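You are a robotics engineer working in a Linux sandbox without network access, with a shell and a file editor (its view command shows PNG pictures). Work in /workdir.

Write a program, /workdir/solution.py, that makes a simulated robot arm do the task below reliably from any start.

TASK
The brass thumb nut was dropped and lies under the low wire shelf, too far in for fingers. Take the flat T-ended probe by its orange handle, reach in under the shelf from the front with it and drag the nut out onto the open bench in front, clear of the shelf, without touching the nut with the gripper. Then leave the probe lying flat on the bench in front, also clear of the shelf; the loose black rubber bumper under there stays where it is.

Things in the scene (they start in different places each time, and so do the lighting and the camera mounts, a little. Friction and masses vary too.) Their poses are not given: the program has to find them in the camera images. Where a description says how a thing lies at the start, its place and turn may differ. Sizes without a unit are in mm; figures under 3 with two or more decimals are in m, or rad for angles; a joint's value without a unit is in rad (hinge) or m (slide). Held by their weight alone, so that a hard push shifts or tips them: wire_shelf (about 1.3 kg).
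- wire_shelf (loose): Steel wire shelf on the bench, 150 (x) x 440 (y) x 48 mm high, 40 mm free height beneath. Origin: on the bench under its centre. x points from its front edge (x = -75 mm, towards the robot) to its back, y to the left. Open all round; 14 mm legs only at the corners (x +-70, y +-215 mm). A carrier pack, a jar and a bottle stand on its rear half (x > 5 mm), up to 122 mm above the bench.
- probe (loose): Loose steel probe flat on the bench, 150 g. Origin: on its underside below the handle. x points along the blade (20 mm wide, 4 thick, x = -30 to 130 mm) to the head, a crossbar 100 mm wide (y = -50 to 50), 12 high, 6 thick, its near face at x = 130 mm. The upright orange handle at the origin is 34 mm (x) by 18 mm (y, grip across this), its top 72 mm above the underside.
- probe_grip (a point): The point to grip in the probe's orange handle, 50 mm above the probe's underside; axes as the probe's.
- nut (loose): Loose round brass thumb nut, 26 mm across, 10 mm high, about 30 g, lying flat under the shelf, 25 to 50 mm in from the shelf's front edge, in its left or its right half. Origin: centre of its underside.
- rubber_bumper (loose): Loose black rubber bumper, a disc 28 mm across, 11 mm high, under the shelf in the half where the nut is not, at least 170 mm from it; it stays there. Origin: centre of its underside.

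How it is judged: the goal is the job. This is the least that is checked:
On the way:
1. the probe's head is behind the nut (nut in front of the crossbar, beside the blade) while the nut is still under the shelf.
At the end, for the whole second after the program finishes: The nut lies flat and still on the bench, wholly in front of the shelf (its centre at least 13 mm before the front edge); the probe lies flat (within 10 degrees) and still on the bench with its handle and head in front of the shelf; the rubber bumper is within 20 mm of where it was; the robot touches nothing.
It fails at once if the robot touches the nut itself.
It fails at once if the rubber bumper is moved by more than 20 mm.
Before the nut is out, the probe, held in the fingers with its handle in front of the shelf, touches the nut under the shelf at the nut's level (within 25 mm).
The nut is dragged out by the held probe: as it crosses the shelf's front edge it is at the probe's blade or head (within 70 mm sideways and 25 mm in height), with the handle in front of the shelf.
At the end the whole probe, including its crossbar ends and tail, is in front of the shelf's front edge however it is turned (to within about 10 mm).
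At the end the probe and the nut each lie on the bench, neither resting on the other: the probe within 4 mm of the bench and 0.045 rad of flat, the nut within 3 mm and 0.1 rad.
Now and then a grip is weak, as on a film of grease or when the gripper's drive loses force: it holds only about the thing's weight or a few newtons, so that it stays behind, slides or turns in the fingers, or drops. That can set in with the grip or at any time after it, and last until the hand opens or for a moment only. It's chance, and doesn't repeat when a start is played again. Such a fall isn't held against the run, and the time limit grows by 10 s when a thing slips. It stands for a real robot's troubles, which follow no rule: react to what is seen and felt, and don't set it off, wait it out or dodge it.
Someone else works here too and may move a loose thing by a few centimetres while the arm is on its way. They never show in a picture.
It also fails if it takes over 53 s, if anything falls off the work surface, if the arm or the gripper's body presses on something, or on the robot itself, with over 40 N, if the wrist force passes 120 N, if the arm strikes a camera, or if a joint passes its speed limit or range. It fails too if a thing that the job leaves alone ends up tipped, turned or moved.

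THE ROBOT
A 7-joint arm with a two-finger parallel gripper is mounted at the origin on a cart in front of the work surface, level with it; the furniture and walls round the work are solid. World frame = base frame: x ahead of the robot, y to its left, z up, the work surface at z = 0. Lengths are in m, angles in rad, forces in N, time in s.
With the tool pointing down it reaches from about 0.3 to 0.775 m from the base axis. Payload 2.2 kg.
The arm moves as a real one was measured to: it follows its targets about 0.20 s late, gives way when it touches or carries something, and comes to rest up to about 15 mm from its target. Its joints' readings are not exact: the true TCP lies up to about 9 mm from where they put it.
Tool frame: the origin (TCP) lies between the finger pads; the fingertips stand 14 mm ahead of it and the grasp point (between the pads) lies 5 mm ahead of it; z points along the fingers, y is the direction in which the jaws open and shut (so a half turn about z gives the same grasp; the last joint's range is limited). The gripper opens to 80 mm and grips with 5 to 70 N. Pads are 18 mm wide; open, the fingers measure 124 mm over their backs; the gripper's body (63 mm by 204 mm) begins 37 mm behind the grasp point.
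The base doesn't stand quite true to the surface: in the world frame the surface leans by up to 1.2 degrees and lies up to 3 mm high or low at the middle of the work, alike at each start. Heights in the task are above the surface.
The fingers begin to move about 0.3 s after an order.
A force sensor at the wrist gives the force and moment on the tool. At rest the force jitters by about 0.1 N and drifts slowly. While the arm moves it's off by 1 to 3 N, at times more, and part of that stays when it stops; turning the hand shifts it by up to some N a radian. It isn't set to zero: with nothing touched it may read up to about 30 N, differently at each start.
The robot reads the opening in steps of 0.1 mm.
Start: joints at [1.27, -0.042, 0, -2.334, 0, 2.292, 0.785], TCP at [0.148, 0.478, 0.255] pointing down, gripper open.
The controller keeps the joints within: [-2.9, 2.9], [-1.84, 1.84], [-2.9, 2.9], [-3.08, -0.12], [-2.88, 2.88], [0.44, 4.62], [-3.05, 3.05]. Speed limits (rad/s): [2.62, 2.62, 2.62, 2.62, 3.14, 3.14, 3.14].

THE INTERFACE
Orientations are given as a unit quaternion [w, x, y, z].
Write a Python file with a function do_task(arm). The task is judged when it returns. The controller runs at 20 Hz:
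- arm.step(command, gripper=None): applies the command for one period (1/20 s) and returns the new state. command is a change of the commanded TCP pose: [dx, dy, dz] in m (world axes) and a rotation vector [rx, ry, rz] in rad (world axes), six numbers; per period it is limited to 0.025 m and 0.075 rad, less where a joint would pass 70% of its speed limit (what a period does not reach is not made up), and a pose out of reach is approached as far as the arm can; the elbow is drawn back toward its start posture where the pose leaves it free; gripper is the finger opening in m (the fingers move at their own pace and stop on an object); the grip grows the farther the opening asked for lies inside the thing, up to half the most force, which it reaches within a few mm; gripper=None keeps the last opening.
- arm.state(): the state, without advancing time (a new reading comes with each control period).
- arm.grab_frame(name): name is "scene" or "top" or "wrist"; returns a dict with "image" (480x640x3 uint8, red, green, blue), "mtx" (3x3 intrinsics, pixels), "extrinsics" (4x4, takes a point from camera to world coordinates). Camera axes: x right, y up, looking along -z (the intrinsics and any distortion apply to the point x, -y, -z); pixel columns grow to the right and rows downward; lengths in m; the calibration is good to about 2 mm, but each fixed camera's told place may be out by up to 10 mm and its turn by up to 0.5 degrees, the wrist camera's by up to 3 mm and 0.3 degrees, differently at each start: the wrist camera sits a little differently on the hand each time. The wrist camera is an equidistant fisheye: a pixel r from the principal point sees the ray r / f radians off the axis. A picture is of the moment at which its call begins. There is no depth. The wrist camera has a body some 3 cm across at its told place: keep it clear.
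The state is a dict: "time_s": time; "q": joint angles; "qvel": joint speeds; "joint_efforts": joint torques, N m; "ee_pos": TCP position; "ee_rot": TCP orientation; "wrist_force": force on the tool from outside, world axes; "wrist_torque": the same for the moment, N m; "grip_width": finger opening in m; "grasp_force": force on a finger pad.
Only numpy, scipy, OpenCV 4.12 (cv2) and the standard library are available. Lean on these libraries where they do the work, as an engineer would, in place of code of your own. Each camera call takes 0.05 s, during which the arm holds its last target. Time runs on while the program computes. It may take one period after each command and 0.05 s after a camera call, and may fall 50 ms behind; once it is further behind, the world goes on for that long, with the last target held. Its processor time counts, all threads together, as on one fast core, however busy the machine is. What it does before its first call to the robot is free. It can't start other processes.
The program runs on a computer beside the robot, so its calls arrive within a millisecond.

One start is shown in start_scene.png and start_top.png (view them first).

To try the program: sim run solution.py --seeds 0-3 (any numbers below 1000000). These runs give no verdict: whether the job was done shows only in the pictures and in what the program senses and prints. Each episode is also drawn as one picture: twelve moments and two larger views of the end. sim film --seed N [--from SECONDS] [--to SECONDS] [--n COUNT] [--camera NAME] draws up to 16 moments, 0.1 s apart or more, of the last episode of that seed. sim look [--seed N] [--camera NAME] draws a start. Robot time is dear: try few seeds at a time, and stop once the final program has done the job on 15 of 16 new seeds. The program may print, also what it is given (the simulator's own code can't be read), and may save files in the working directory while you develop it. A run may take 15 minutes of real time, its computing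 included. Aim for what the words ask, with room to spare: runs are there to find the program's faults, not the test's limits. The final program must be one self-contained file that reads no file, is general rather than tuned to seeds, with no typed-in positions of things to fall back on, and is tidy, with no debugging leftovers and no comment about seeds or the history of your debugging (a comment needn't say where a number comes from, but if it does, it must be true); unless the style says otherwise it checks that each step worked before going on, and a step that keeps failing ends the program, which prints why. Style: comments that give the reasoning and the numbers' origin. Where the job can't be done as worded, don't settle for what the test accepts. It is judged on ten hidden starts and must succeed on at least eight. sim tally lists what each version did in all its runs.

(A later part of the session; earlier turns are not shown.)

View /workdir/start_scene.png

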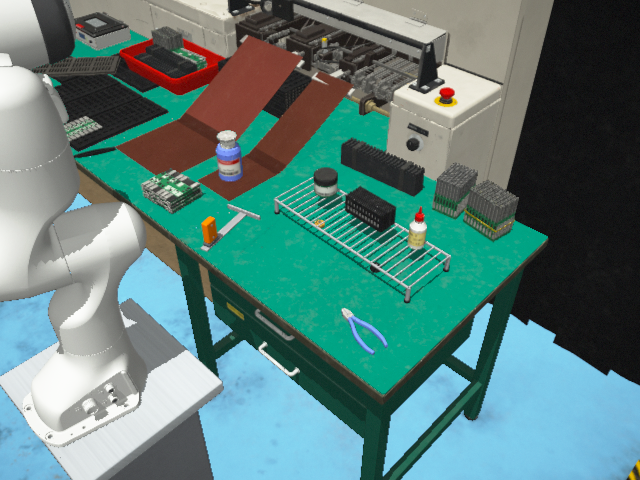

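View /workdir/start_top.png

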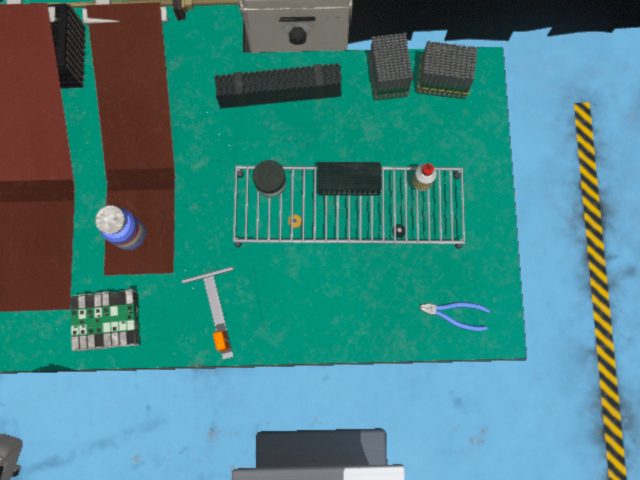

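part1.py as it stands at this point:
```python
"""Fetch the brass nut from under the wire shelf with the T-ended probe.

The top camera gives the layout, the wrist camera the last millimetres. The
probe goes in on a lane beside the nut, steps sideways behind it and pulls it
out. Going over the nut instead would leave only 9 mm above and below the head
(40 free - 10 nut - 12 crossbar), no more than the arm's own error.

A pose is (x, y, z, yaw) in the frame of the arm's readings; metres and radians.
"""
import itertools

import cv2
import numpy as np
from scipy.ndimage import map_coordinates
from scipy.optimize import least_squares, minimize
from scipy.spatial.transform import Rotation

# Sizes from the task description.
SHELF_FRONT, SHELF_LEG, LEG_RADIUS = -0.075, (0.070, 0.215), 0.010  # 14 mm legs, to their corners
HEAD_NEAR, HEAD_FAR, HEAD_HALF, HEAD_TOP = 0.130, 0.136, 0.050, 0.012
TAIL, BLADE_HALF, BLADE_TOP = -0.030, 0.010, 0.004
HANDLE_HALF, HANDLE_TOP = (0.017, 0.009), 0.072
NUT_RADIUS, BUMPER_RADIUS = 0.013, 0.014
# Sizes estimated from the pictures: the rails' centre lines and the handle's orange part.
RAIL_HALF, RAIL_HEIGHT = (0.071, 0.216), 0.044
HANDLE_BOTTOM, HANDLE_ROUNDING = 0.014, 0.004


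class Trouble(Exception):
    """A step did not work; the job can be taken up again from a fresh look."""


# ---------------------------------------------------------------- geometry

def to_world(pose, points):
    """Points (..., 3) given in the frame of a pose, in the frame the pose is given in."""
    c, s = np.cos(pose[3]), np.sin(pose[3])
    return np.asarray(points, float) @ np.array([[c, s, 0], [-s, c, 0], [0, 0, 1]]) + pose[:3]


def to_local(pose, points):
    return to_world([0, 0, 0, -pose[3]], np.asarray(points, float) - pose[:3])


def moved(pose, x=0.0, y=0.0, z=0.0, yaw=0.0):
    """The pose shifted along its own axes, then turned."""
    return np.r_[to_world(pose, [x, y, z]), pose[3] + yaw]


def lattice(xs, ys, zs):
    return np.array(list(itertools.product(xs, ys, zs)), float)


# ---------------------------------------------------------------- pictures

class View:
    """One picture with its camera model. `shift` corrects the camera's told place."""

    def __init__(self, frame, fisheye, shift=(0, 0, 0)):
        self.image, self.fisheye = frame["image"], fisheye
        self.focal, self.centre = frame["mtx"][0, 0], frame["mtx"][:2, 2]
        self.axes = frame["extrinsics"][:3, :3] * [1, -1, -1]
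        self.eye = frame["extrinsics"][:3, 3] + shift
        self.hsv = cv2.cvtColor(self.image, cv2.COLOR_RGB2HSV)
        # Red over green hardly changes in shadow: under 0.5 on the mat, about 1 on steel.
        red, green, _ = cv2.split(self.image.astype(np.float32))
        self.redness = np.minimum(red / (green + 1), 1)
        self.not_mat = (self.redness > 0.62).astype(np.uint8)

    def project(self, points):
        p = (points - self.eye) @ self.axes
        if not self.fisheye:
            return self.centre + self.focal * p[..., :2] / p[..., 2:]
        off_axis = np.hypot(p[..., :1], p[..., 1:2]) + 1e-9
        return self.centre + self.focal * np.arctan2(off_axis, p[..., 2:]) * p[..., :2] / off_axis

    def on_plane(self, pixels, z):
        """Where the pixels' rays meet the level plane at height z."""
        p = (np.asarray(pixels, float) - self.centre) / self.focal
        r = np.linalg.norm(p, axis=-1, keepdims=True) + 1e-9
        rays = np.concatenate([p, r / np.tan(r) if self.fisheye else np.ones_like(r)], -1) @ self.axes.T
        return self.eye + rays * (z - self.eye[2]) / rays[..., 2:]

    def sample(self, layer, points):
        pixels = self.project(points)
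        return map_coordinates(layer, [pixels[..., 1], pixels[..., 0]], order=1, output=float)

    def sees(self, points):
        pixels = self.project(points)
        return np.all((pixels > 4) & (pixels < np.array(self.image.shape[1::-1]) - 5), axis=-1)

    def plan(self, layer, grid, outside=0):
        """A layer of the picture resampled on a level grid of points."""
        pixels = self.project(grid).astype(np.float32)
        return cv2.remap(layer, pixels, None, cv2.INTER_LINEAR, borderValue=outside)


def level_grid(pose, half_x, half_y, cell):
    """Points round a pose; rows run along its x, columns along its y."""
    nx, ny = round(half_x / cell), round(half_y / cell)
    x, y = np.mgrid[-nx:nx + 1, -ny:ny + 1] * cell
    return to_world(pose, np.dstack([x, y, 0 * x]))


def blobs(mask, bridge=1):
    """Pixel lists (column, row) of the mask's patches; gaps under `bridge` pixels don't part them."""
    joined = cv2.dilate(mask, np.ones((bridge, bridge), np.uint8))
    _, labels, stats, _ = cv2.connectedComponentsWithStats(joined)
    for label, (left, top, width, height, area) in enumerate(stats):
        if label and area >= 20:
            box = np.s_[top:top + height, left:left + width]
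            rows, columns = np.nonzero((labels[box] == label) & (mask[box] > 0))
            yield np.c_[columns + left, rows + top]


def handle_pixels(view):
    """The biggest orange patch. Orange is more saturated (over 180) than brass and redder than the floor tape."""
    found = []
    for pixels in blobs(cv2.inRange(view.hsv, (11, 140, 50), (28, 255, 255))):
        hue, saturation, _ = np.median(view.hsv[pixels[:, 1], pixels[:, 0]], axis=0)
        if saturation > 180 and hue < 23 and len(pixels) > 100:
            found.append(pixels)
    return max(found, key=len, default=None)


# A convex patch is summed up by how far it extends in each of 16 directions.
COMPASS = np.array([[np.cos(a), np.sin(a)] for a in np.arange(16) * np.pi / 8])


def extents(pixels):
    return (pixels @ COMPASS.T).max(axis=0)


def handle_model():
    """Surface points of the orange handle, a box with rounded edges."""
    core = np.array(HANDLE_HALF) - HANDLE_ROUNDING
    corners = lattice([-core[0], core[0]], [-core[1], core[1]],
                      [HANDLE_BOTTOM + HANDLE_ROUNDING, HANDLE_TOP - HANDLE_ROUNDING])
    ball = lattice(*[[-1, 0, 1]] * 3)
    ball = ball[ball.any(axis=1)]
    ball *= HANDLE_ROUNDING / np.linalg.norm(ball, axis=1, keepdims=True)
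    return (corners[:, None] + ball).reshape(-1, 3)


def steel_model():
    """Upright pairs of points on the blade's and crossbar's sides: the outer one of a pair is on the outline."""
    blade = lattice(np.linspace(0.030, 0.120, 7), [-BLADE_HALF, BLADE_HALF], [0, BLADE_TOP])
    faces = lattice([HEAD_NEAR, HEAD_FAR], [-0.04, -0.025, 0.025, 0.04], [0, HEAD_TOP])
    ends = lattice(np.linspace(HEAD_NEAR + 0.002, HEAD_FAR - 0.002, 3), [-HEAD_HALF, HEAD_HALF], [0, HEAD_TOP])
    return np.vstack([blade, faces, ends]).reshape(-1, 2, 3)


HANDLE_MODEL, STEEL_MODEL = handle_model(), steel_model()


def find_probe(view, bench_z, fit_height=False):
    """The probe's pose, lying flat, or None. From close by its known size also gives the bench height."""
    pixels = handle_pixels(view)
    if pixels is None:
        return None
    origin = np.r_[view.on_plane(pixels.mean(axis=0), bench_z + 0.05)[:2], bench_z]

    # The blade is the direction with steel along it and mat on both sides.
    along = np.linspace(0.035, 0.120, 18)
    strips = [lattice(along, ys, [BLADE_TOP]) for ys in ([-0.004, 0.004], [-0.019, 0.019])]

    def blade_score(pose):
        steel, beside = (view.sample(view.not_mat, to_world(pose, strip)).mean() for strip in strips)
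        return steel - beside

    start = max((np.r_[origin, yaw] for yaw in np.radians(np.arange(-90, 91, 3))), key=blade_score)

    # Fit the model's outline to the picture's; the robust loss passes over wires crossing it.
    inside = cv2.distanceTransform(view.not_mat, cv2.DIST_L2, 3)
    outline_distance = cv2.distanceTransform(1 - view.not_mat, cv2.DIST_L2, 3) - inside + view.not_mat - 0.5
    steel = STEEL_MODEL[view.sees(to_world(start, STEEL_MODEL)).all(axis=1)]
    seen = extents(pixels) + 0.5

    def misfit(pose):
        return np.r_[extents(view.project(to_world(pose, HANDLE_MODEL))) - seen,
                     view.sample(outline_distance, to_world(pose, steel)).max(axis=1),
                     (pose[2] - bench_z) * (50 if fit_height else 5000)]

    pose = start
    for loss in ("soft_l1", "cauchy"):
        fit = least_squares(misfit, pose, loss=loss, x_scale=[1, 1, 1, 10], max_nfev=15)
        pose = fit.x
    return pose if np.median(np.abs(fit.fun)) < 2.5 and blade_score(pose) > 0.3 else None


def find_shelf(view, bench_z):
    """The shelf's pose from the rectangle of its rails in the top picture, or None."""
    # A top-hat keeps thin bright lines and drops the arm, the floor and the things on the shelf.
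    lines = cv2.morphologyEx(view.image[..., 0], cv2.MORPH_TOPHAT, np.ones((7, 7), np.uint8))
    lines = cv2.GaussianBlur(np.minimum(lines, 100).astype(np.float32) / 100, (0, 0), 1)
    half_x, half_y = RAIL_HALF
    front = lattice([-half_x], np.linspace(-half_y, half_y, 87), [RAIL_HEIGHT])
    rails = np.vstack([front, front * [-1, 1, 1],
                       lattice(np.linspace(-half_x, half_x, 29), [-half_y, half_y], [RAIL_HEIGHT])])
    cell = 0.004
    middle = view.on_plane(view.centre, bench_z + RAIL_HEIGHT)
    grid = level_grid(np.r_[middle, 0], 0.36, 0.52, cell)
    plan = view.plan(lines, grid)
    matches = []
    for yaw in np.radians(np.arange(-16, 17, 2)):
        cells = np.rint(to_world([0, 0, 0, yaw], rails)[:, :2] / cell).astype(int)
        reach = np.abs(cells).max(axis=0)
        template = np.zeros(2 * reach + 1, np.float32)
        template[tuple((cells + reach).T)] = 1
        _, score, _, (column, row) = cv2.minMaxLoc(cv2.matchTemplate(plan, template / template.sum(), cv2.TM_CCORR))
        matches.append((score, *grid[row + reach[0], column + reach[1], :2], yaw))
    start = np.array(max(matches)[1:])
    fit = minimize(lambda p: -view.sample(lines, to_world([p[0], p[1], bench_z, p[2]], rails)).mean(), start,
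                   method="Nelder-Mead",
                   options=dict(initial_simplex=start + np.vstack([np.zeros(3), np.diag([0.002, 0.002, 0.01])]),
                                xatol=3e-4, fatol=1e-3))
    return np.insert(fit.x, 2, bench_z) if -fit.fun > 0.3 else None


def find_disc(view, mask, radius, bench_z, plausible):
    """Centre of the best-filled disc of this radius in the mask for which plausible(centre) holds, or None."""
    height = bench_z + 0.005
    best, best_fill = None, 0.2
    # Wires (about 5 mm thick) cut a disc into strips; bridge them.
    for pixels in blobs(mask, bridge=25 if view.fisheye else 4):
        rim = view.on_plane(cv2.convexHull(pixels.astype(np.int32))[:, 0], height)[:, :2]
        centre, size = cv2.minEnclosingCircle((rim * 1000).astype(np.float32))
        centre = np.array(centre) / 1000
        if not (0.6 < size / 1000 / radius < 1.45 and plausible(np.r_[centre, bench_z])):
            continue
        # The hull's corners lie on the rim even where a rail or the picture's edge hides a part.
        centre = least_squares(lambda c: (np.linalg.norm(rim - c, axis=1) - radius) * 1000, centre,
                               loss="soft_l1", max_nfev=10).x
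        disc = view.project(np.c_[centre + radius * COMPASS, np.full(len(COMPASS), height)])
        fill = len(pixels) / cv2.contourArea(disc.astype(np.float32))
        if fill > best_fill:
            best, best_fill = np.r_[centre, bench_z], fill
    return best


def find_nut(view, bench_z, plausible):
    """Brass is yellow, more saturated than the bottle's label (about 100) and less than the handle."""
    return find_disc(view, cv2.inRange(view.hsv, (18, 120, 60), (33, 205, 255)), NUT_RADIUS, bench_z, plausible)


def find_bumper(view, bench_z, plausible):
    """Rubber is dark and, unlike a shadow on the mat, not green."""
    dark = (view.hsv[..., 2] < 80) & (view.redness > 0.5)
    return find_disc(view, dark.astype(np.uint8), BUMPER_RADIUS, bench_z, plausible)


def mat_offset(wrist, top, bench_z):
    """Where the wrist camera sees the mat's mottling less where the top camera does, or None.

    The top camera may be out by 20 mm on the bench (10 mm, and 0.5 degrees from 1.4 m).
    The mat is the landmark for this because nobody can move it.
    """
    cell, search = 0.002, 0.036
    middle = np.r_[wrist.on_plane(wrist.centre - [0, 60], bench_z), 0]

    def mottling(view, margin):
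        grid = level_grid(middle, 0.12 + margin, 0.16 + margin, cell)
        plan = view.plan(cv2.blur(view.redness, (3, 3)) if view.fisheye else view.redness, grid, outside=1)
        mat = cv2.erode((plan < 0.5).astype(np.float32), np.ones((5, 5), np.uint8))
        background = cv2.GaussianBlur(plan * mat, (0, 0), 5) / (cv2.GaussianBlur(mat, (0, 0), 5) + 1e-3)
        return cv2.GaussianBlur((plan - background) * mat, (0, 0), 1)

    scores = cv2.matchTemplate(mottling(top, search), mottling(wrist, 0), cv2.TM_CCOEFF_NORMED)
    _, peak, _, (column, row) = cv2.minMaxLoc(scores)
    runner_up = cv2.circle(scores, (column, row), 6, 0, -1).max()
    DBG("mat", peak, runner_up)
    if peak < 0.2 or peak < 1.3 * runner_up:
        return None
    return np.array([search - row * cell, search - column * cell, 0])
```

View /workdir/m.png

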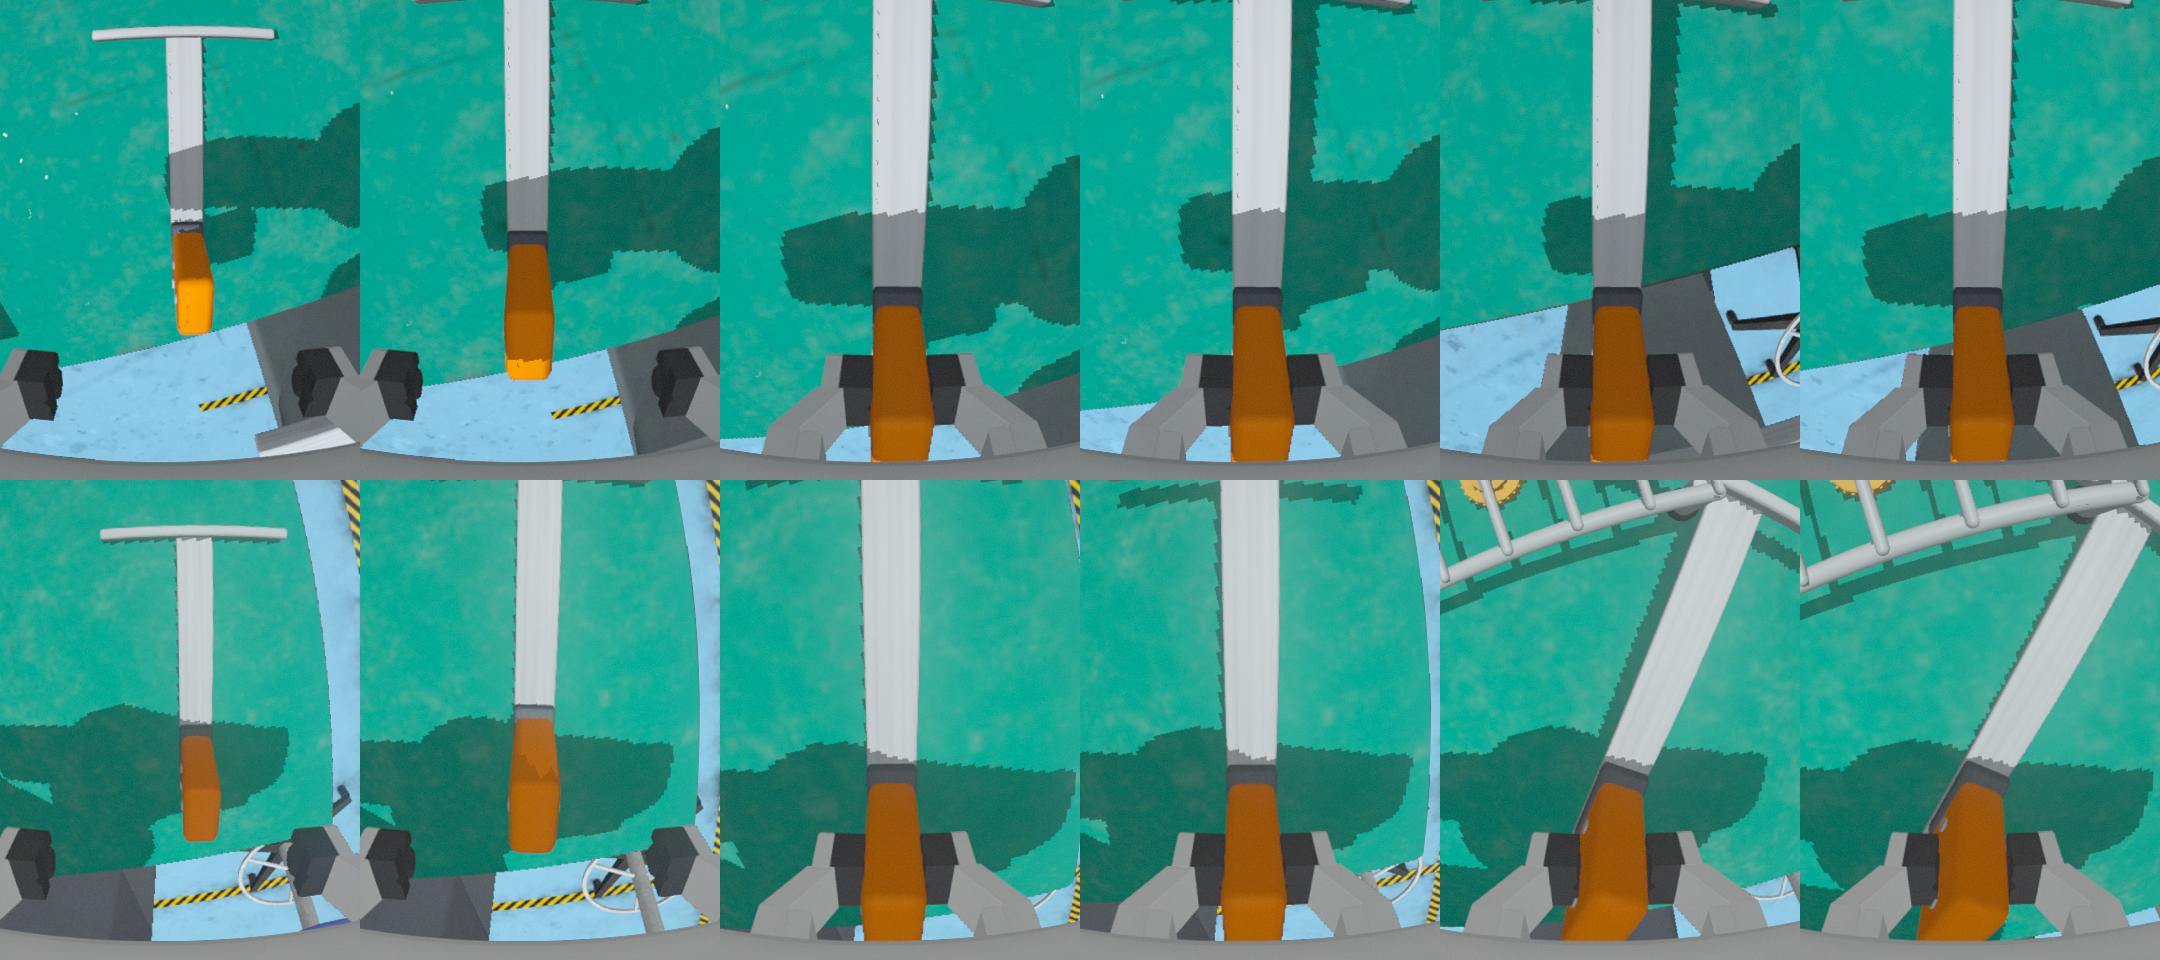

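```bash
cd /workdir; cat > f.py <<'E'
import pickle,numpy as np
from scipy.signal import lfilter
np.set_printoptions(precision=2,suppress=True,linewidth=200)
for e in (2,3):
    L,F=pickle.load(open(f'd/e{e}.pkl','rb'))
    L=L[L[:,0]<(11.5 if e==2 else 9.5)]
    t=np.arange(L[0,0],L[-1,0],.05); idx=np.searchsorted(L[:,0],t+1e-6)-1
    cmd=(L[:,1:4]+np.vstack([np.zeros(3),L[:-1,9:12]]))[idx]; pos=np.array([np.interp(t,L[:,0],L[:,5+i]) for i in range(3)]).T
    for d in range(0,5):
        o=[]
        for a in (1,.7,.5,.4,.3,.25,.2):
            c=np.vstack([[cmd[0]]*d+[cmd[0]],cmd[1:len(cmd)-d]])
            y=lfilter([a],[1,a-1],c-c[0],axis=0)+c[0]
            o.append(np.sqrt(((y-pos)**2).mean())*1e3)
        print(e,d,np.array(o))
E
python3 f.py
```

```text
2 0 [13.58 12.31 10.66  9.28  7.22  5.96  5.21]
2 1 [10.69  9.48  7.95  6.76  5.29  4.9   5.8 ]
2 2 [7.97 6.91 5.71 5.   4.86 5.66 7.7 ]
2 3 [ 5.71  5.06  4.7   4.94  6.24  7.72 10.2 ]
2 4 [ 4.7   4.88  5.64  6.63  8.62 10.33 12.94]
3 0 [21.8  19.75 17.05 14.72 11.01  8.36  5.79]
3 1 [17.09 15.08 12.48 10.3   7.14  5.6   6.45]
3 2 [12.51 10.64  8.32  6.63  5.39  6.41  9.87]
3 3 [ 8.36  6.89  5.62  5.54  7.47  9.96 14.18]
3 4 [ 5.67  5.56  6.55  8.14 11.45 14.33 18.77]
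```

```bash
cd /workdir; python3 - <<'E'
s=open('part1.py').read()
s=s.replace('''"""The biggest orange patch. Orange is more saturated (over 180) than brass and redder than the floor tape."""''','''"""The biggest orange patch. The nut's patch is smaller and the floor tape is yellower (hue 26)."""''').replace("saturation > 180","saturation > 165")
s=s.replace('''    return find_disc(view, cv2.inRange(view.hsv, (18, 120, 60), (33, 205, 255)), NUT_RADIUS, bench_z, plausible)
''','''    brass = cv2.inRange(view.hsv, (18, 120, 60), (33, 205, 255))
    return find_disc(view, brass, NUT_RADIUS, bench_z, plausible)
''')
s=s.replace('''    DBG("mat", peak, runner_up)\n''','')
s=s.replace('''class Trouble(Exception):
    """A step did not work; the job can be taken up again from a fresh look."""
''','''# The grip: pads (18 mm) well within the handle (34 mm), grasp point 50 mm up, TCP 5 mm above that.
GRIP_AHEAD, GRIP_HEIGHT = 0.002, 0.055
OPENING = 0.050        # 16 mm free on each side of the handle, and slim enough beside the shelf
LOOK_FROM = (0.030, 0, 0.150)  # whole probe in the wrist picture, fingertips above the things on the shelf
# Carried like this, the head has 14 mm under it and 14 mm over it to the shelf.
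CARRY_HEIGHT = 0.014
CARRY_OVER_CLUTTER = 0.050
# The nut's place in the probe's frame when the head has gone in: 19 mm short of the crossbar and
# still in the wrist picture; 8 mm off the blade and 19 mm inside the crossbar's end.
NUT_AHEAD, NUT_ASIDE = 0.098, 0.031
NUT_AHEAD_MOST = HEAD_NEAR - NUT_RADIUS - 0.003
HANDLE_STANDOFF = 0.028  # leaves 11 mm from handle to shelf; the wrist camera stays short of the jar
WAIT_GAP, PULL_GAP = 0.025, 0.035  # from the probe to the shelf's edge, before going in and after the pull
ATTEMPTS = 6


class Trouble(Exception):
    """A step did not work; the job can be taken up again from a fresh look."""


class BadGrip(Trouble):
    """The probe may no longer sit in the fingers as it did: it has to be taken anew."""
''').replace("HANDLE_ROUNDING = 0.014, 0.004\n\n\n","HANDLE_ROUNDING = 0.014, 0.004\n\n")
open('part1.py','w').write(s)
E
cat > part2.py <<'E'


# ---------------------------------------------------------------- the scene, and ways through it

# The middle lines of blade and crossbar, each with its half width.
SPINE = np.vstack([lattice(np.linspace(TAIL + BLADE_HALF, 0.120, 15), [0], [0]),
                   lattice([(HEAD_NEAR + HEAD_FAR) / 2], np.linspace(-0.047, 0.047, 13), [0])])
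SPINE_HALF_WIDTH = np.r_[np.full(15, BLADE_HALF), np.full(13, 0.004)]
CORNERS = np.vstack([lattice([HEAD_FAR], [-HEAD_HALF, HEAD_HALF], [0]), lattice([TAIL], [-BLADE_HALF, BLADE_HALF], [0])])


class Scene:
    """What is known of the things on the bench, starting from a top picture without the arm in it."""

    def __init__(self, frame):
        self.first = View(frame, fisheye=False)
        self.shift = np.zeros(3)
        self.bench_z = 0.0
        self.shelf = self.nut = self.bumper = None
        self.probe = find_probe(self.first, self.bench_z)
        self.update(self.first)
        for name in ("shelf", "probe", "nut", "bumper"):
            if getattr(self, name) is None:
                raise Trouble(f"the top camera does not show the {name}")
        self.clutter_distance = self.map_clutter()

    def update(self, top):
        """Take over what a top picture shows; what the arm hides keeps its last place."""
        shelf = find_shelf(top, self.bench_z)
        if shelf is not None:
            self.shelf = shelf
        if self.shelf is None:
            return
        nut = find_nut(top, self.bench_z, lambda point: self.may_be(point, self.nut))
        bumper = find_bumper(top, self.bench_z, lambda point: self.may_be(point, self.bumper))
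        self.nut = self.nut if nut is None else nut
        self.bumper = self.bumper if bumper is None else bumper

    def may_be(self, point, last):
        """Whether the nut or the bumper can be here: not among the legs, nor far from where it was."""
        x, y, _ = to_local(self.shelf, point)
        near_last = last is None or abs(y - to_local(self.shelf, last)[1]) < 0.08
        return near_last and SHELF_FRONT - 0.09 < x < 0.025 and abs(y) < SHELF_LEG[1] - 0.025

    def register(self, wrist):
        """Bring the top camera, and all it has shown, into line with the hand where that now is."""
        offset = mat_offset(wrist, self.first, self.bench_z)
        DBG("register", offset)
        if offset is not None:
            for place in (self.shift, self.first.eye, self.shelf, self.nut, self.bumper):
                place[:3] += offset

    def map_clutter(self):
        """For each pixel of the first picture, the distance (m) to other things on the bench, such as the pliers."""
        view = self.first
        mat = cv2.inRange(view.hsv, (70, 90, 25), (94, 255, 255))
        bench = cv2.fillConvexPoly(np.zeros_like(mat), cv2.convexHull(max(blobs(mat), key=len).astype(np.int32)), 255)
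        other = cv2.erode(bench, np.ones((9, 9), np.uint8)) & ~mat
        # Shelf and probe are not clutter: blank them out, 8 mm wider than they are.
        for pose, xs, half_y, top in ((self.shelf, (-0.083, 0.083), 0.228, 0.048),
                                      (self.probe, (TAIL - 0.008, HEAD_FAR), BLADE_HALF + 0.008, BLADE_TOP),
                                      (self.probe, (HEAD_NEAR - 0.008, HEAD_FAR + 0.008), HEAD_HALF + 0.008, HEAD_TOP),
                                      (self.probe, (-0.025, 0.025), HANDLE_HALF[1] + 0.008, HANDLE_TOP)):
            outline = view.project(to_world(pose, lattice(xs, [-half_y, half_y], [0, top])))
            cv2.fillConvexPoly(other, cv2.convexHull(np.rint(outline).astype(np.int32)), 0)
        free = np.ones_like(mat)
        for pixels in blobs(other):
            free[pixels[:, 1], pixels[:, 0]] = 0
        return cv2.distanceTransform(free, cv2.DIST_L2, 5) * view.eye[2] / view.focal

    def depth(self, points):
        """How far the innermost of the points is behind the shelf's front edge; negative in front of it."""
        return np.max(to_local(self.shelf, points)[..., 0]) - SHELF_FRONT

    def nut_is_out(self):
        return self.depth(self.nut) < -(NUT_RADIUS + 0.010)

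    def drawn_back(self, pose, gap):
        """The probe's pose moved along its blade until it is `gap` in front of the shelf."""
        return moved(pose, -(self.depth(to_world(pose, CORNERS)) + gap) / np.cos(pose[3] - self.shelf[3]))

    def clearance(self, start, end, mind_nut):
        """The least room round the probe on the straight way between two poses."""
        steps = int(np.linalg.norm(end[:2] - start[:2]) / 0.010) + 2
        spine = np.linspace(to_world(start, SPINE), to_world(end, SPINE), steps)
        spine[..., 2] = self.bench_z
        legs = lattice([-SHELF_LEG[0], SHELF_LEG[0]], [-SHELF_LEG[1], SHELF_LEG[1]], [0])
        discs = [(leg, LEG_RADIUS) for leg in to_world(self.shelf, legs)] + [(self.bumper, BUMPER_RADIUS)]
        room = self.first.sample(self.clutter_distance, spine)
        for centre, radius in discs + [(self.nut, NUT_RADIUS)] * mind_nut:
            room = np.minimum(room, np.linalg.norm(spine[..., :2] - centre[:2], axis=-1) - radius)
        return (room - SPINE_HALF_WIDTH).min()

    def hook_way(self, inside):
        """From a pose with the head past the nut: the pose behind the nut, the one after the pull, and the room."""
        aside = to_local(inside, self.nut)[1]
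        hooked = moved(inside, y=aside - np.copysign(NUT_ASIDE, aside))
        pulled = self.drawn_back(hooked, PULL_GAP)
        return hooked, pulled, min(self.clearance(inside, hooked, False), self.clearance(hooked, pulled, False))

    def plan_lane(self):
        """The poses before and after going in, for the side, offset and heading with the most room."""
        lanes = []
        for turn in np.radians([0, -6, 6, -12, 12, -18, 18]):
            ahead = max(NUT_AHEAD, (self.depth(self.nut) + HANDLE_STANDOFF) / np.cos(turn))
            if ahead > NUT_AHEAD_MOST:
                continue
            # The crossbar's end (50 mm) passes the nut's rim (13 mm) by 22 mm, or by less if it is tight.
            for aside in (0.085, -0.085, 0.078, -0.078, 0.071, -0.071):
                inside = moved(np.r_[self.nut, self.shelf[3] + turn], -ahead, aside)
                outside = self.drawn_back(inside, WAIT_GAP)
                room = min(self.clearance(outside, inside, True), self.hook_way(inside)[2])
                # 20 mm is ample. Square to the shelf is worth 1 mm of room per 4 degrees.
                lanes.append((min(room, 0.020) - 0.015 * abs(turn), room, outside, inside))
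        if not lanes:
            raise Trouble("the nut lies deeper than the probe reaches")
        _, room, outside, inside = max(lanes, key=lambda lane: lane[0])
        DBG("lane", room, outside, inside, to_local(self.shelf, self.nut), self.shelf)
        if room < 0.003:
            raise Trouble("there is no free way to the nut")
        return outside, inside


# ---------------------------------------------------------------- the arm

PERIOD = 0.05
PRESS = 4.0  # N of support from the bench while sliding: the probe's 1.5 N and more than the sensor's drift


def pointing_down(yaw):
    """Tool x along the heading, which puts the wrist camera over the blade."""
    return Rotation.from_euler("ZYX", [yaw, 0, np.pi])


class Hand:
    """Moves the tool, pointing down, to poses; trims out the arm's sag and stiction and minds the force."""

    TRIM_LIMIT = np.array([0.020] * 3 + [0.05] * 3)

    def __init__(self, arm):
        self.arm = arm
        self.read(arm.state())
        self.aim = self.pose.copy()
        self.sent = self.pose[:3].copy(), self.turn
        self.expected = [self.aim.copy(), self.aim.copy()]
        self.trim = np.zeros(6)
        self.lean = Rotation.identity()
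        self.rest_force = self.force
        self.contact_z = None  # set while the probe slides on the bench

    def read(self, state):
        self.state = state
        self.turn = Rotation.from_quat(np.roll(state["ee_rot"], -1))
        heading = self.turn.apply([1, 0, 0])
        self.pose = np.r_[state["ee_pos"], np.arctan2(heading[1], heading[0])]
        # The sensor's offset turns with the hand, so compare forces in the tool's axes.
        self.force = self.turn.inv().apply(state["wrist_force"])

    def support(self):
        return self.rest_force[2] - self.force[2]

    def error(self, pose):
        return np.r_[pose[:3] - self.pose[:3], (pointing_down(pose[3]) * self.lean * self.turn.inv()).as_rotvec()]

    def expect(self):
        """One period of the arm's 0.2 s delay, as two lags of 0.1 s, so that the trim ignores it."""
        self.expected[0] += (self.aim - self.expected[0]) / 3
        self.expected[1] += (self.expected[0] - self.expected[1]) / 3

    def step(self, opening=None, trim=True):
        place = self.aim[:3] + self.trim[:3]
        turn = Rotation.from_rotvec(self.trim[3:]) * pointing_down(self.aim[3]) * self.lean
        self.read(self.arm.step(np.r_[place - self.sent[0], (turn * self.sent[1].inv()).as_rotvec()], opening))
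        self.sent = place, turn
        self.expect()
        if not trim:
            return
        change = 0.1 * self.error(self.expected[1])
        if self.contact_z is not None:
            # The bench now sets height, roll and pitch. The arm gives about 1 mm per N, so 0.1 mm per N
            # settles in half a second. Should the sensor drift, the probe still may not rise over 4 mm.
            risen = self.pose[2] > self.contact_z + 0.004
            change[2:5] = -0.0004 if risen else 0.0001 * (self.support() - PRESS), 0, 0
        self.trim = np.clip(self.trim + change, -self.TRIM_LIMIT, self.TRIM_LIMIT)

    def picture(self, camera, shift=(0, 0, 0)):
        frame = self.arm.grab_frame(camera)
        self.expect()
        return View(frame, camera == "wrist", shift)

    def stop(self):
        """Drop the rest of the move and any push built up against an obstacle."""
        self.aim = self.pose.copy()
        self.expected = [self.aim.copy(), self.aim.copy()]
        self.trim[:] = 0

    def move(self, goal, speed, within, watch=None, most_force=10.0, opening=None):
        """Go straight to a pose at a mean speed and wait, 1 s at most, to be within a distance of it."""
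        start, start_force = self.aim.copy(), self.force
        seconds = max(np.linalg.norm(goal[:3] - start[:3]) / speed, abs(goal[3] - start[3]) / 0.7, 0.3)
        count, pushed = int(seconds / PERIOD) + 1, 0
        for i in range(1, count + 21):
            part = min(i / count, 1)
            self.aim = start + (goal - start) * part ** 2 * (3 - 2 * part)
            self.step(opening)
            # The sensor has spikes while the arm moves: only two readings in a row count.
            pushed = pushed + 1 if np.linalg.norm(self.force - start_force) > most_force else 0
            if pushed >= 2:
                self.stop()
                raise BadGrip("the hand met something")
            if watch and i % 8 == 0:
                watch()
            miss = np.linalg.norm(self.error(goal)[:3 if self.contact_z is None else 2])
            if i >= count and miss < within and abs(self.error(goal)[5]) < within / 0.15:
                break
        DBG("move", goal, "err", self.error(goal) * 1e3, "steps over", i - count)
        if miss > within + 0.010:
            raise Trouble(f"the arm stopped {miss * 1000:.0f} mm from its goal")

    def set_fingers(self, opening):
        """Order an opening and wait until the fingers stand still (they start 0.3 s late)."""
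        widths = []
        for i in range(40):
            self.step(opening, trim=False)
            widths.append(self.state["grip_width"])
            if i >= 10 and abs(widths[-1] - widths[-3]) < 0.0003:
                break

    def lower_until_supported(self, lowest):
        """Go down at 20 mm/s until the load is felt to rest; False if it doesn't by the lowest height."""
        readings = []
        for _ in range(3):
            self.step()
            readings.append(self.force)
        self.rest_force = np.mean(readings, axis=0)
        felt = 0
        while felt < 2:
            if self.pose[2] < lowest or self.aim[2] < lowest - 0.010:
                return False
            self.aim[2] -= 0.020 * PERIOD
            self.step()
            felt = felt + 1 if self.support() > 2.5 else 0
        # Take back what the command has run ahead of the arm.
        self.contact_z = self.aim[2] = self.pose[2]
        self.trim[2] = min(self.trim[2], 0)
        return True

    def leave_bench(self):
        self.contact_z = None
        self.aim[2] = self.expected[0][2] = self.expected[1][2] = self.pose[2]
        self.trim[2] = 0


# ---------------------------------------------------------------- the job

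class Job:
    def __init__(self, arm):
        self.hand = Hand(arm)
        self.scene = Scene(arm.grab_frame("top"))
        self.in_hand = None       # the probe's origin in the hand's level frame while it is held
        self.held_extents = self.held_width = None
        self.nut_in_sight = False

    def probe_pose(self):
        return moved(self.hand.pose, *self.in_hand)

    def look_for_nut(self, wrist):
        scene = self.scene
        nut = find_nut(wrist, scene.bench_z, lambda point: scene.may_be(point, scene.nut))
        self.nut_in_sight = nut is not None
        DBG("nut by wrist", nut, "was", scene.nut)
        if self.nut_in_sight:
            scene.nut = nut

    def survey(self):
        """Look again from above, since someone may have moved things."""
        self.scene.register(self.hand.picture("wrist"))
        self.scene.update(self.hand.picture("top", self.scene.shift))

    def inspect(self):
        """Look down on the free probe, and on the nut if it is near."""
        hand, scene = self.hand, self.scene
        hand.move(moved(scene.probe, *LOOK_FROM), 0.25, 0.012, most_force=20, opening=OPENING)
        wrist = hand.picture("wrist")
        probe = find_probe(wrist, scene.bench_z, fit_height=True)
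        if probe is None:
            self.find_lost_probe()
            raise Trouble("the wrist camera does not show the probe lying flat")
        scene.probe, scene.bench_z = probe, probe[2]
        DBG("inspect", probe)
        self.look_for_nut(wrist)

    def find_lost_probe(self):
        """Step back out of the top camera's way and let it look."""
        hand, scene = self.hand, self.scene
        back = hand.aim.copy()
        back[:2] *= 0.33 / np.linalg.norm(back[:2])  # about the arm's shortest reach
        back[2] = 0.25
        hand.move(back, 0.25, 0.015, most_force=20)
        probe = find_probe(hand.picture("top", scene.shift), scene.bench_z)
        if probe is not None:
            scene.probe = probe

    def take_probe(self):
        hand, scene = self.hand, self.scene
        # With the fingertips 14 mm over the handle, look once more; follow it if it has been moved.
        for _ in range(3):
            hand.move(moved(scene.probe, GRIP_AHEAD, 0, 0.100), 0.10, 0.004)
            probe = find_probe(hand.picture("wrist"), scene.bench_z)
            if probe is None:
                raise Trouble("lost sight of the probe")
            change, scene.probe = probe - scene.probe, probe
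            if np.linalg.norm(change[:2]) < 0.008 and abs(change[3]) < 0.1:
                break
        hand.move(moved(scene.probe, GRIP_AHEAD, 0, GRIP_HEIGHT), 0.07, 0.003)
        hand.set_fingers(0)
        # Closing centres and squares the probe; along the blade and in height it stays as seen.
        self.in_hand = to_local(hand.pose, scene.probe[:3]) * [1, 0, 1]
        self.held_width = hand.state["grip_width"]
        wrist = hand.picture("wrist")
        pixels = handle_pixels(wrist)
        if pixels is None or abs(self.held_width - 2 * HANDLE_HALF[1]) > 0.002:
            raise BadGrip(f"the fingers closed to {self.held_width * 1000:.1f} mm, not on the handle")
        self.held_extents = extents(pixels)
        # The handle's front foot is its top edge in the picture; 15 pixels there are about 6 mm.
        foot = wrist.project(to_world(self.probe_pose(), HANDLE_MODEL))[:, 1].min()
        DBG("grip", self.in_hand, self.held_width, "foot", pixels[:, 1].min() - foot)
        if abs(pixels[:, 1].min() - foot) > 15:
            raise BadGrip("the handle is not in the middle of the pads")
        # The hand's lean at this moment is what makes the probe level. Another 0.01 rad nose down
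        # (1.4 mm at the head) has the head, not the tail, meet the bench.
        hand.lean = pointing_down(hand.pose[3]).inv() * hand.turn * Rotation.from_rotvec([0, -0.01, 0])

    def check_grip(self):
        """Camera and fingers move together, so a well held handle stays put in the picture."""
        pixels = handle_pixels(self.hand.picture("wrist"))
        # 6 pixels are about 2.5 mm of sliding or 4 degrees of nodding; a twist forces the fingers apart.
        DBG("slip", None if pixels is None else np.abs(extents(pixels) - self.held_extents).max().round(1), self.hand.state["grip_width"], self.hand.state["grasp_force"], round(self.hand.support(), 1))
        if (pixels is None or np.abs(extents(pixels) - self.held_extents).max() > 6
                or abs(self.hand.state["grip_width"] - self.held_width) > 0.001):
            self.hand.stop()
            raise BadGrip("the probe slipped in the fingers")

    def carry(self, pose, height, speed, within):
        """Move the held probe to a pose, at a height over the bench; on the bench the height is left as it is."""
        goal = moved(np.r_[pose[:2], self.scene.bench_z + height, pose[3]], *-self.in_hand)
        self.hand.move(goal, speed, within, watch=self.check_grip)
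        self.check_grip()

    def go_in(self):
        """Bring the head past the nut, on a lane beside it."""
        scene = self.scene
        self.survey()
        outside, inside = scene.plan_lane()
        here = self.probe_pose()
        self.carry(here, CARRY_HEIGHT, 0.05, 0.006)
        # The head may be beside or under the shelf: straight out to the front first, past the legs.
        too_close = scene.depth(to_world(here, CORNERS)) + WAIT_GAP
        if too_close > 0.005:
            here[:3] = to_world(scene.shelf, to_local(scene.shelf, here[:3]) - [too_close, 0, 0])
            self.carry(here, CARRY_HEIGHT, 0.10, 0.006)
        for _ in range(3):
            here = self.probe_pose()
            if scene.clearance(here, outside, True) < 0.006:
                self.carry(here, CARRY_OVER_CLUTTER, 0.08, 0.008)
                self.carry(outside, CARRY_OVER_CLUTTER, 0.15, 0.008)
            self.carry(outside, CARRY_HEIGHT, 0.18, 0.005)
            self.survey()
            outside, inside = scene.plan_lane()
            if np.linalg.norm(outside[:2] - self.probe_pose()[:2]) < 0.008 and abs(outside[3] - self.hand.pose[3]) < 0.03:
                break
        else:
            raise Trouble("the way to the nut keeps changing")
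        self.carry(inside, CARRY_HEIGHT, 0.09, 0.004)

    def touch_down(self):
        """Feel for the bench: its lean and the arm's error leave its height open by about 10 mm."""
        hand, scene = self.hand, self.scene
        if not hand.lower_until_supported(scene.bench_z - self.in_hand[2] - 0.013):
            raise BadGrip("the probe did not meet the bench")
        self.check_grip()
        DBG("touch", self.probe_pose(), "expected", scene.bench_z)
        scene.bench_z = self.probe_pose()[2]

    def nut_beside_blade(self):
        """Whether the wrist camera last saw the nut short of the crossbar (3 mm allowed) and a side step away."""
        x, y, _ = to_local(self.probe_pose(), self.scene.nut)
        return self.nut_in_sight and 0.04 < x < HEAD_NEAR - NUT_RADIUS + 0.003 and abs(y) < 0.12

    def pull_out(self):
        """On the bench: step behind the nut and draw the probe back until both are clear of the shelf."""
        scene = self.scene
        if not scene.nut_is_out():
            hooked, _, room = scene.hook_way(self.probe_pose())
            if room < 0:
                raise Trouble("something is in the way of the pull")
            self.carry(hooked, 0, 0.06, 0.004)
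            self.look_for_nut(self.hand.picture("wrist"))
            DBG("hooked", to_local(self.probe_pose(), scene.nut))
            if abs(to_local(self.probe_pose(), scene.nut)[1]) > HEAD_HALF - 0.006:
                raise Trouble("the crossbar is not behind the nut")
        pulled = scene.drawn_back(np.r_[self.probe_pose()[:3], self.hand.aim[3]], PULL_GAP)
        self.carry(pulled, 0, 0.07, 0.004)
        # Ease off, so that the probe lies free of the nut and the nut comes back into the picture.
        self.carry(moved(pulled, 0.010), 0, 0.04, 0.004)
        self.look_for_nut(self.hand.picture("wrist"))
        if self.nut_in_sight and not scene.nut_is_out():
            raise Trouble("the nut stayed behind")

    def let_go(self):
        """Set the probe down if it still hangs in the fingers, open, and rise straight off the handle."""
        hand, scene = self.hand, self.scene
        if self.in_hand is not None:
            if hand.contact_z is None and hand.state["grip_width"] > HANDLE_HALF[1]:
                hand.lower_until_supported(scene.bench_z - self.in_hand[2])
            scene.probe = np.r_[self.probe_pose()[:2], scene.bench_z, hand.pose[3]]
        hand.leave_bench()
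        hand.set_fingers(OPENING)
        self.in_hand, hand.lean = None, Rotation.identity()
        hand.move(np.r_[hand.aim[:2], max(hand.aim[2], scene.bench_z + 0.110), hand.aim[3]], 0.12, 0.015, most_force=30)

    def is_done(self):
        scene = self.scene
        return scene.nut_is_out() and scene.depth(to_world(scene.probe, CORNERS)) < -0.008

    def attempt(self):
        """Take the job from wherever it stands to its end."""
        if self.in_hand is None:
            self.inspect()
            if self.is_done():
                return
            self.take_probe()
        if self.scene.nut_is_out() or self.nut_beside_blade():
            # Lifted first, so that the force sensor can be zeroed with the probe hanging free.
            self.hand.leave_bench()
            self.carry(self.probe_pose(), 0.004, 0.05, 0.004)
            self.touch_down()
        else:
            self.hand.leave_bench()
            self.go_in()
            self.touch_down()
            self.look_for_nut(self.hand.picture("wrist"))
            DBG("inside", to_local(self.probe_pose(), self.scene.nut))
            if not self.nut_beside_blade():
                raise Trouble("the head is not past the nut")
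        self.pull_out()
        self.let_go()
        self.inspect()
        DBG("final nut depth", self.scene.depth(self.scene.nut), "probe", self.scene.depth(to_world(self.scene.probe, CORNERS)), to_local(self.scene.probe, self.scene.nut))
        if not self.is_done():
            raise Trouble("nut and probe are not both clear of the shelf")


def do_task(arm):
    try:
        job = Job(arm)
    except Trouble as trouble:
        print(f"Not started: {trouble}.")
        return
    for _ in range(ATTEMPTS):
        try:
            job.attempt()
        except Trouble as trouble:
            print(f"{job.hand.state['time_s']:.1f} s: {trouble}.")
            if isinstance(trouble, BadGrip):
                job.let_go()
        else:
            scene = job.scene
            print(f"Done: the nut's centre is {-scene.depth(scene.nut) * 1000:.0f} mm and the probe "
                  f"{-scene.depth(to_world(scene.probe, CORNERS)) * 1000:.0f} mm in front of the shelf.")
            return
    job.let_go()
    print(f"Given up after {ATTEMPTS} attempts, for the reasons above.")
E
cat > dbg.py <<'E'


import pickle,os
np.set_printoptions(precision=4,suppress=True,linewidth=220)
_A=[None]
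def DBG(*a):
    print(f"[{_A[0].t:.2f}]" if _A[0] else '',*a)
class Rec:
    def __init__(s,arm): s.arm=arm; s.t=0; s.L=[]; s.F=[]
    def state(s): return s.arm.state()
    def step(s,c,g=None):
        r=s.arm.step(c,g); s.t=r['time_s']; s.L.append((r,np.array(c))); return r
    def grab_frame(s,n):
        f=s.arm.grab_frame(n); s.F.append((s.t,n,f)); return f
_do=do_task
def do_task(arm):
    r=Rec(arm); _A[0]=r
    try: _do(r)
    finally:
        import time
        n=f'/workdir/d/r{int(time.time()*1000)%10**8}.pkl'; pickle.dump((r.L,r.F),open(n,'wb')); print(n)
E
cat > t2.py <<'E'
import glob,pickle,time
exec(open('part1.py').read()+open('part2.py').read())
def DBG(*a): print(*a[:2],end=' ')
np.set_printoptions(precision=3,suppress=True,linewidth=200)
D=pickle.load(open('d/s0.pkl','rb')); T=[]
for f in sorted(glob.glob('looks/*')):
    fr=dict(D['top']); fr['image']=cv2.imread(f)[...,::-1].copy()
    t=time.process_time(); S=Scene(fr); t1=time.process_time(); o,i=S.plan_lane(); t2=time.process_time()
    print(f,np.degrees(i[3]-S.shelf[3]).round(),to_local(i,S.nut),'transfer',S.clearance(S.drawn_back(S.probe,max(.025,-S.depth(to_world(S.probe,CORNERS)))),o,True).round(3),round(t1-t,3),round(t2-t1,3))
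    I=fr['image'].copy(); I[S.clutter_distance==0]=(255,0,255); h,p,_=S.hook_way(i)
    for q,c in((o,(255,255,0)),(i,(255,0,0)),(p,(0,0,0))):
        for u in S.first.project(to_world(q,SPINE)): cv2.circle(I,tuple(np.rint(u).astype(int).tolist()),1,c,-1)
    T.append(I[110:380,140:540])
cv2.imwrite('m.png',np.vstack([np.hstack(T[i*4:i*4+4]) for i in range(4)])[...,::-1])
E
python3 t2.py
```

View /workdir/m.png

```text
lane 0.02106924268031753 looks/1.png 0.0 [ 0.098 -0.085  0.   ] transfer 0.02 0.108 0.042
lane 0.02112903709898777 looks/10.png -6.0 [ 0.098 -0.085  0.   ] transfer 0.057 0.111 0.034
lane 0.02102789128242508 looks/11.png 0.0 [0.098 0.085 0.   ] transfer 0.051 0.108 0.035
lane 0.021048645607035187 looks/12.png 0.0 [ 0.098 -0.085  0.   ] transfer 0.046 0.101 0.039
lane 0.021071867666920038 looks/13.png 0.0 [ 0.098 -0.085  0.   ] transfer 0.011 0.107 0.037
lane 0.02110685819898511 looks/14.png 0.0 [0.098 0.085 0.   ] transfer 0.057 0.105 0.034
lane 0.02106180745713721 looks/15.png 0.0 [0.098 0.085 0.   ] transfer 0.046 0.124 0.039
lane 0.021142422413402338 looks/16.png 0.0 [0.098 0.085 0.   ] transfer 0.029 0.104 0.031
lane 0.02121247210462827 looks/17.png 0.0 [0.098 0.085 0.   ] transfer 0.054 0.113 0.043
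lane 0.021096073967672244 looks/18.png 0.0 [0.098 0.085 0.   ] transfer 0.028 0.081 0.029
lane 0.02117656548272621 looks/19.png 0.0 [0.098 0.085 0.   ] transfer 0.028 0.086 0.03
lane 0.0210932285861115 looks/2.png 0.0 [ 0.098 -0.085  0.   ] transfer 0.048 0.085 0.038
lane 0.021288467055391325 looks/20.png 0.0 [0.098 0.085 0.   ] transfer 0.028 0.133 0.032
lane 0.021101062740604876 looks/21.png 0.0 [0.098 0.085 0.   ] transfer 0.034 0.102 0.04
lane 0.021032724688551437 looks/22.png 0.0 [0.098 0.085 0.   ] transfer 0.027 0.115 0.038
lane 0.02122660819193133 looks/23.png -12.0 [ 0.098 -0.085  0.   ] transfer 0.053 0.11 0.044
lane 0.02121031319680376 looks/24.png 0.0 [ 0.098 -0.085  0.   ] transfer 0.032 0.117 0.036
lane 0.021039512738630677 looks/25.png 0.0 [ 0.098 -0.085  0.   ] transfer 0.038 0.121 0.04
lane 0.021295520155576186 looks/26.png 0.0 [0.098 0.085 0.   ] transfer 0.051 0.128 0.03
lane 0.021174209975803156 looks/27.png 0.0 [ 0.098 -0.085  0.   ] transfer 0.055 0.13 0.037
lane 0.02104203302145032 looks/28.png 0.0 [ 0.098 -0.085  0.   ] transfer 0.057 0.119 0.036
lane 0.021179747408280086 looks/29.png 0.0 [ 0.098 -0.085  0.   ] transfer 0.02 0.117 0.032
lane 0.0212152614449044 looks/3.png 0.0 [ 0.098 -0.085  0.   ] transfer 0.02 0.118 0.038
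lane 0.02123259163977165 looks/30.png 0.0 [0.098 0.085 0.   ] transfer 0.027 0.102 0.042
lane 0.02108186682900041 looks/31.png 0.0 [ 0.098 -0.085  0.   ] transfer 0.027 0.111 0.037
lane 0.021149692908732576 looks/32.png 0.0 [0.098 0.085 0.   ] transfer 0.019 0.116 0.039
lane 0.021070966624006027 looks/33.png 0.0 [ 0.098 -0.085  0.   ] transfer 0.053 0.109 0.037
lane 0.02109819936217058 looks/34.png 0.0 [ 0.098 -0.085  0.   ] transfer 0.049 0.118 0.038
lane 0.021030950535817352 looks/35.png 0.0 [0.098 0.085 0.   ] transfer 0.051 0.112 0.036
lane 0.021091512958188712 looks/36.png 0.0 [ 0.098 -0.085  0.   ] transfer 0.043 0.107 0.037
lane 0.02107429204980336 looks/37.png 0.0 [ 0.098 -0.085  0.   ] transfer 0.052 0.108 0.04
lane 0.021052496351749137 looks/38.png 0.0 [0.098 0.085 0.   ] transfer 0.031 0.109 0.042
lane 0.02107882407006782 looks/39.png 0.0 [0.098 0.085 0.   ] transfer 0.048 0.114 0.044
lane 0.02118221392537999 looks/4.png 0.0 [0.098 0.085 0.   ] transfer 0.056 0.114 0.037
lane 0.02112848000079209 looks/40.png 0.0 [0.098 0.085 0.   ] transfer 0.025 0.098 0.038
lane 0.02126046194942437 looks/41.png 0.0 [0.098 0.085 0.   ] transfer 0.064 0.125 0.048
lane 0.021025643135077623 looks/42.png 0.0 [ 0.098 -0.085  0.   ] transfer 0.051 0.129 0.043
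lane 0.02131301694451559 looks/43.png 0.0 [ 0.098 -0.085  0.   ] transfer 0.056 0.111 0.034
lane 0.02113051884466211 looks/44.png 0.0 [ 0.098 -0.085  0.   ] transfer 0.027 0.097 0.035
lane 0.021037258306398344 looks/45.png 0.0 [0.098 0.085 0.   ] transfer 0.059 0.106 0.042
lane 0.02103898474292013 looks/46.png 0.0 [ 0.098 -0.085  0.   ] transfer 0.045 0.109 0.038
lane 0.021035972832584838 looks/47.png 0.0 [ 0.098 -0.085  0.   ] transfer 0.037 0.117 0.033
lane 0.021112333552170185 looks/48.png 0.0 [0.098 0.085 0.   ] transfer 0.028 0.104 0.04
lane 0.02104786359604147 looks/49.png 0.0 [ 0.098 -0.085  0.   ] transfer 0.06 0.109 0.04
lane 0.02132069682699717 looks/5.png 0.0 [0.098 0.085 0.   ] transfer 0.036 0.111 0.034
lane 0.021101920307915262 looks/6.png 0.0 [0.098 0.085 0.   ] transfer 0.02 0.115 0.037
lane 0.021256925097527118 looks/7.png 0.0 [ 0.098 -0.085  0.   ] transfer 0.048 0.129 0.043
lane 0.021303372738043874 looks/8.png 0.0 [0.098 0.085 0.   ] transfer 0.037 0.114 0.045
```

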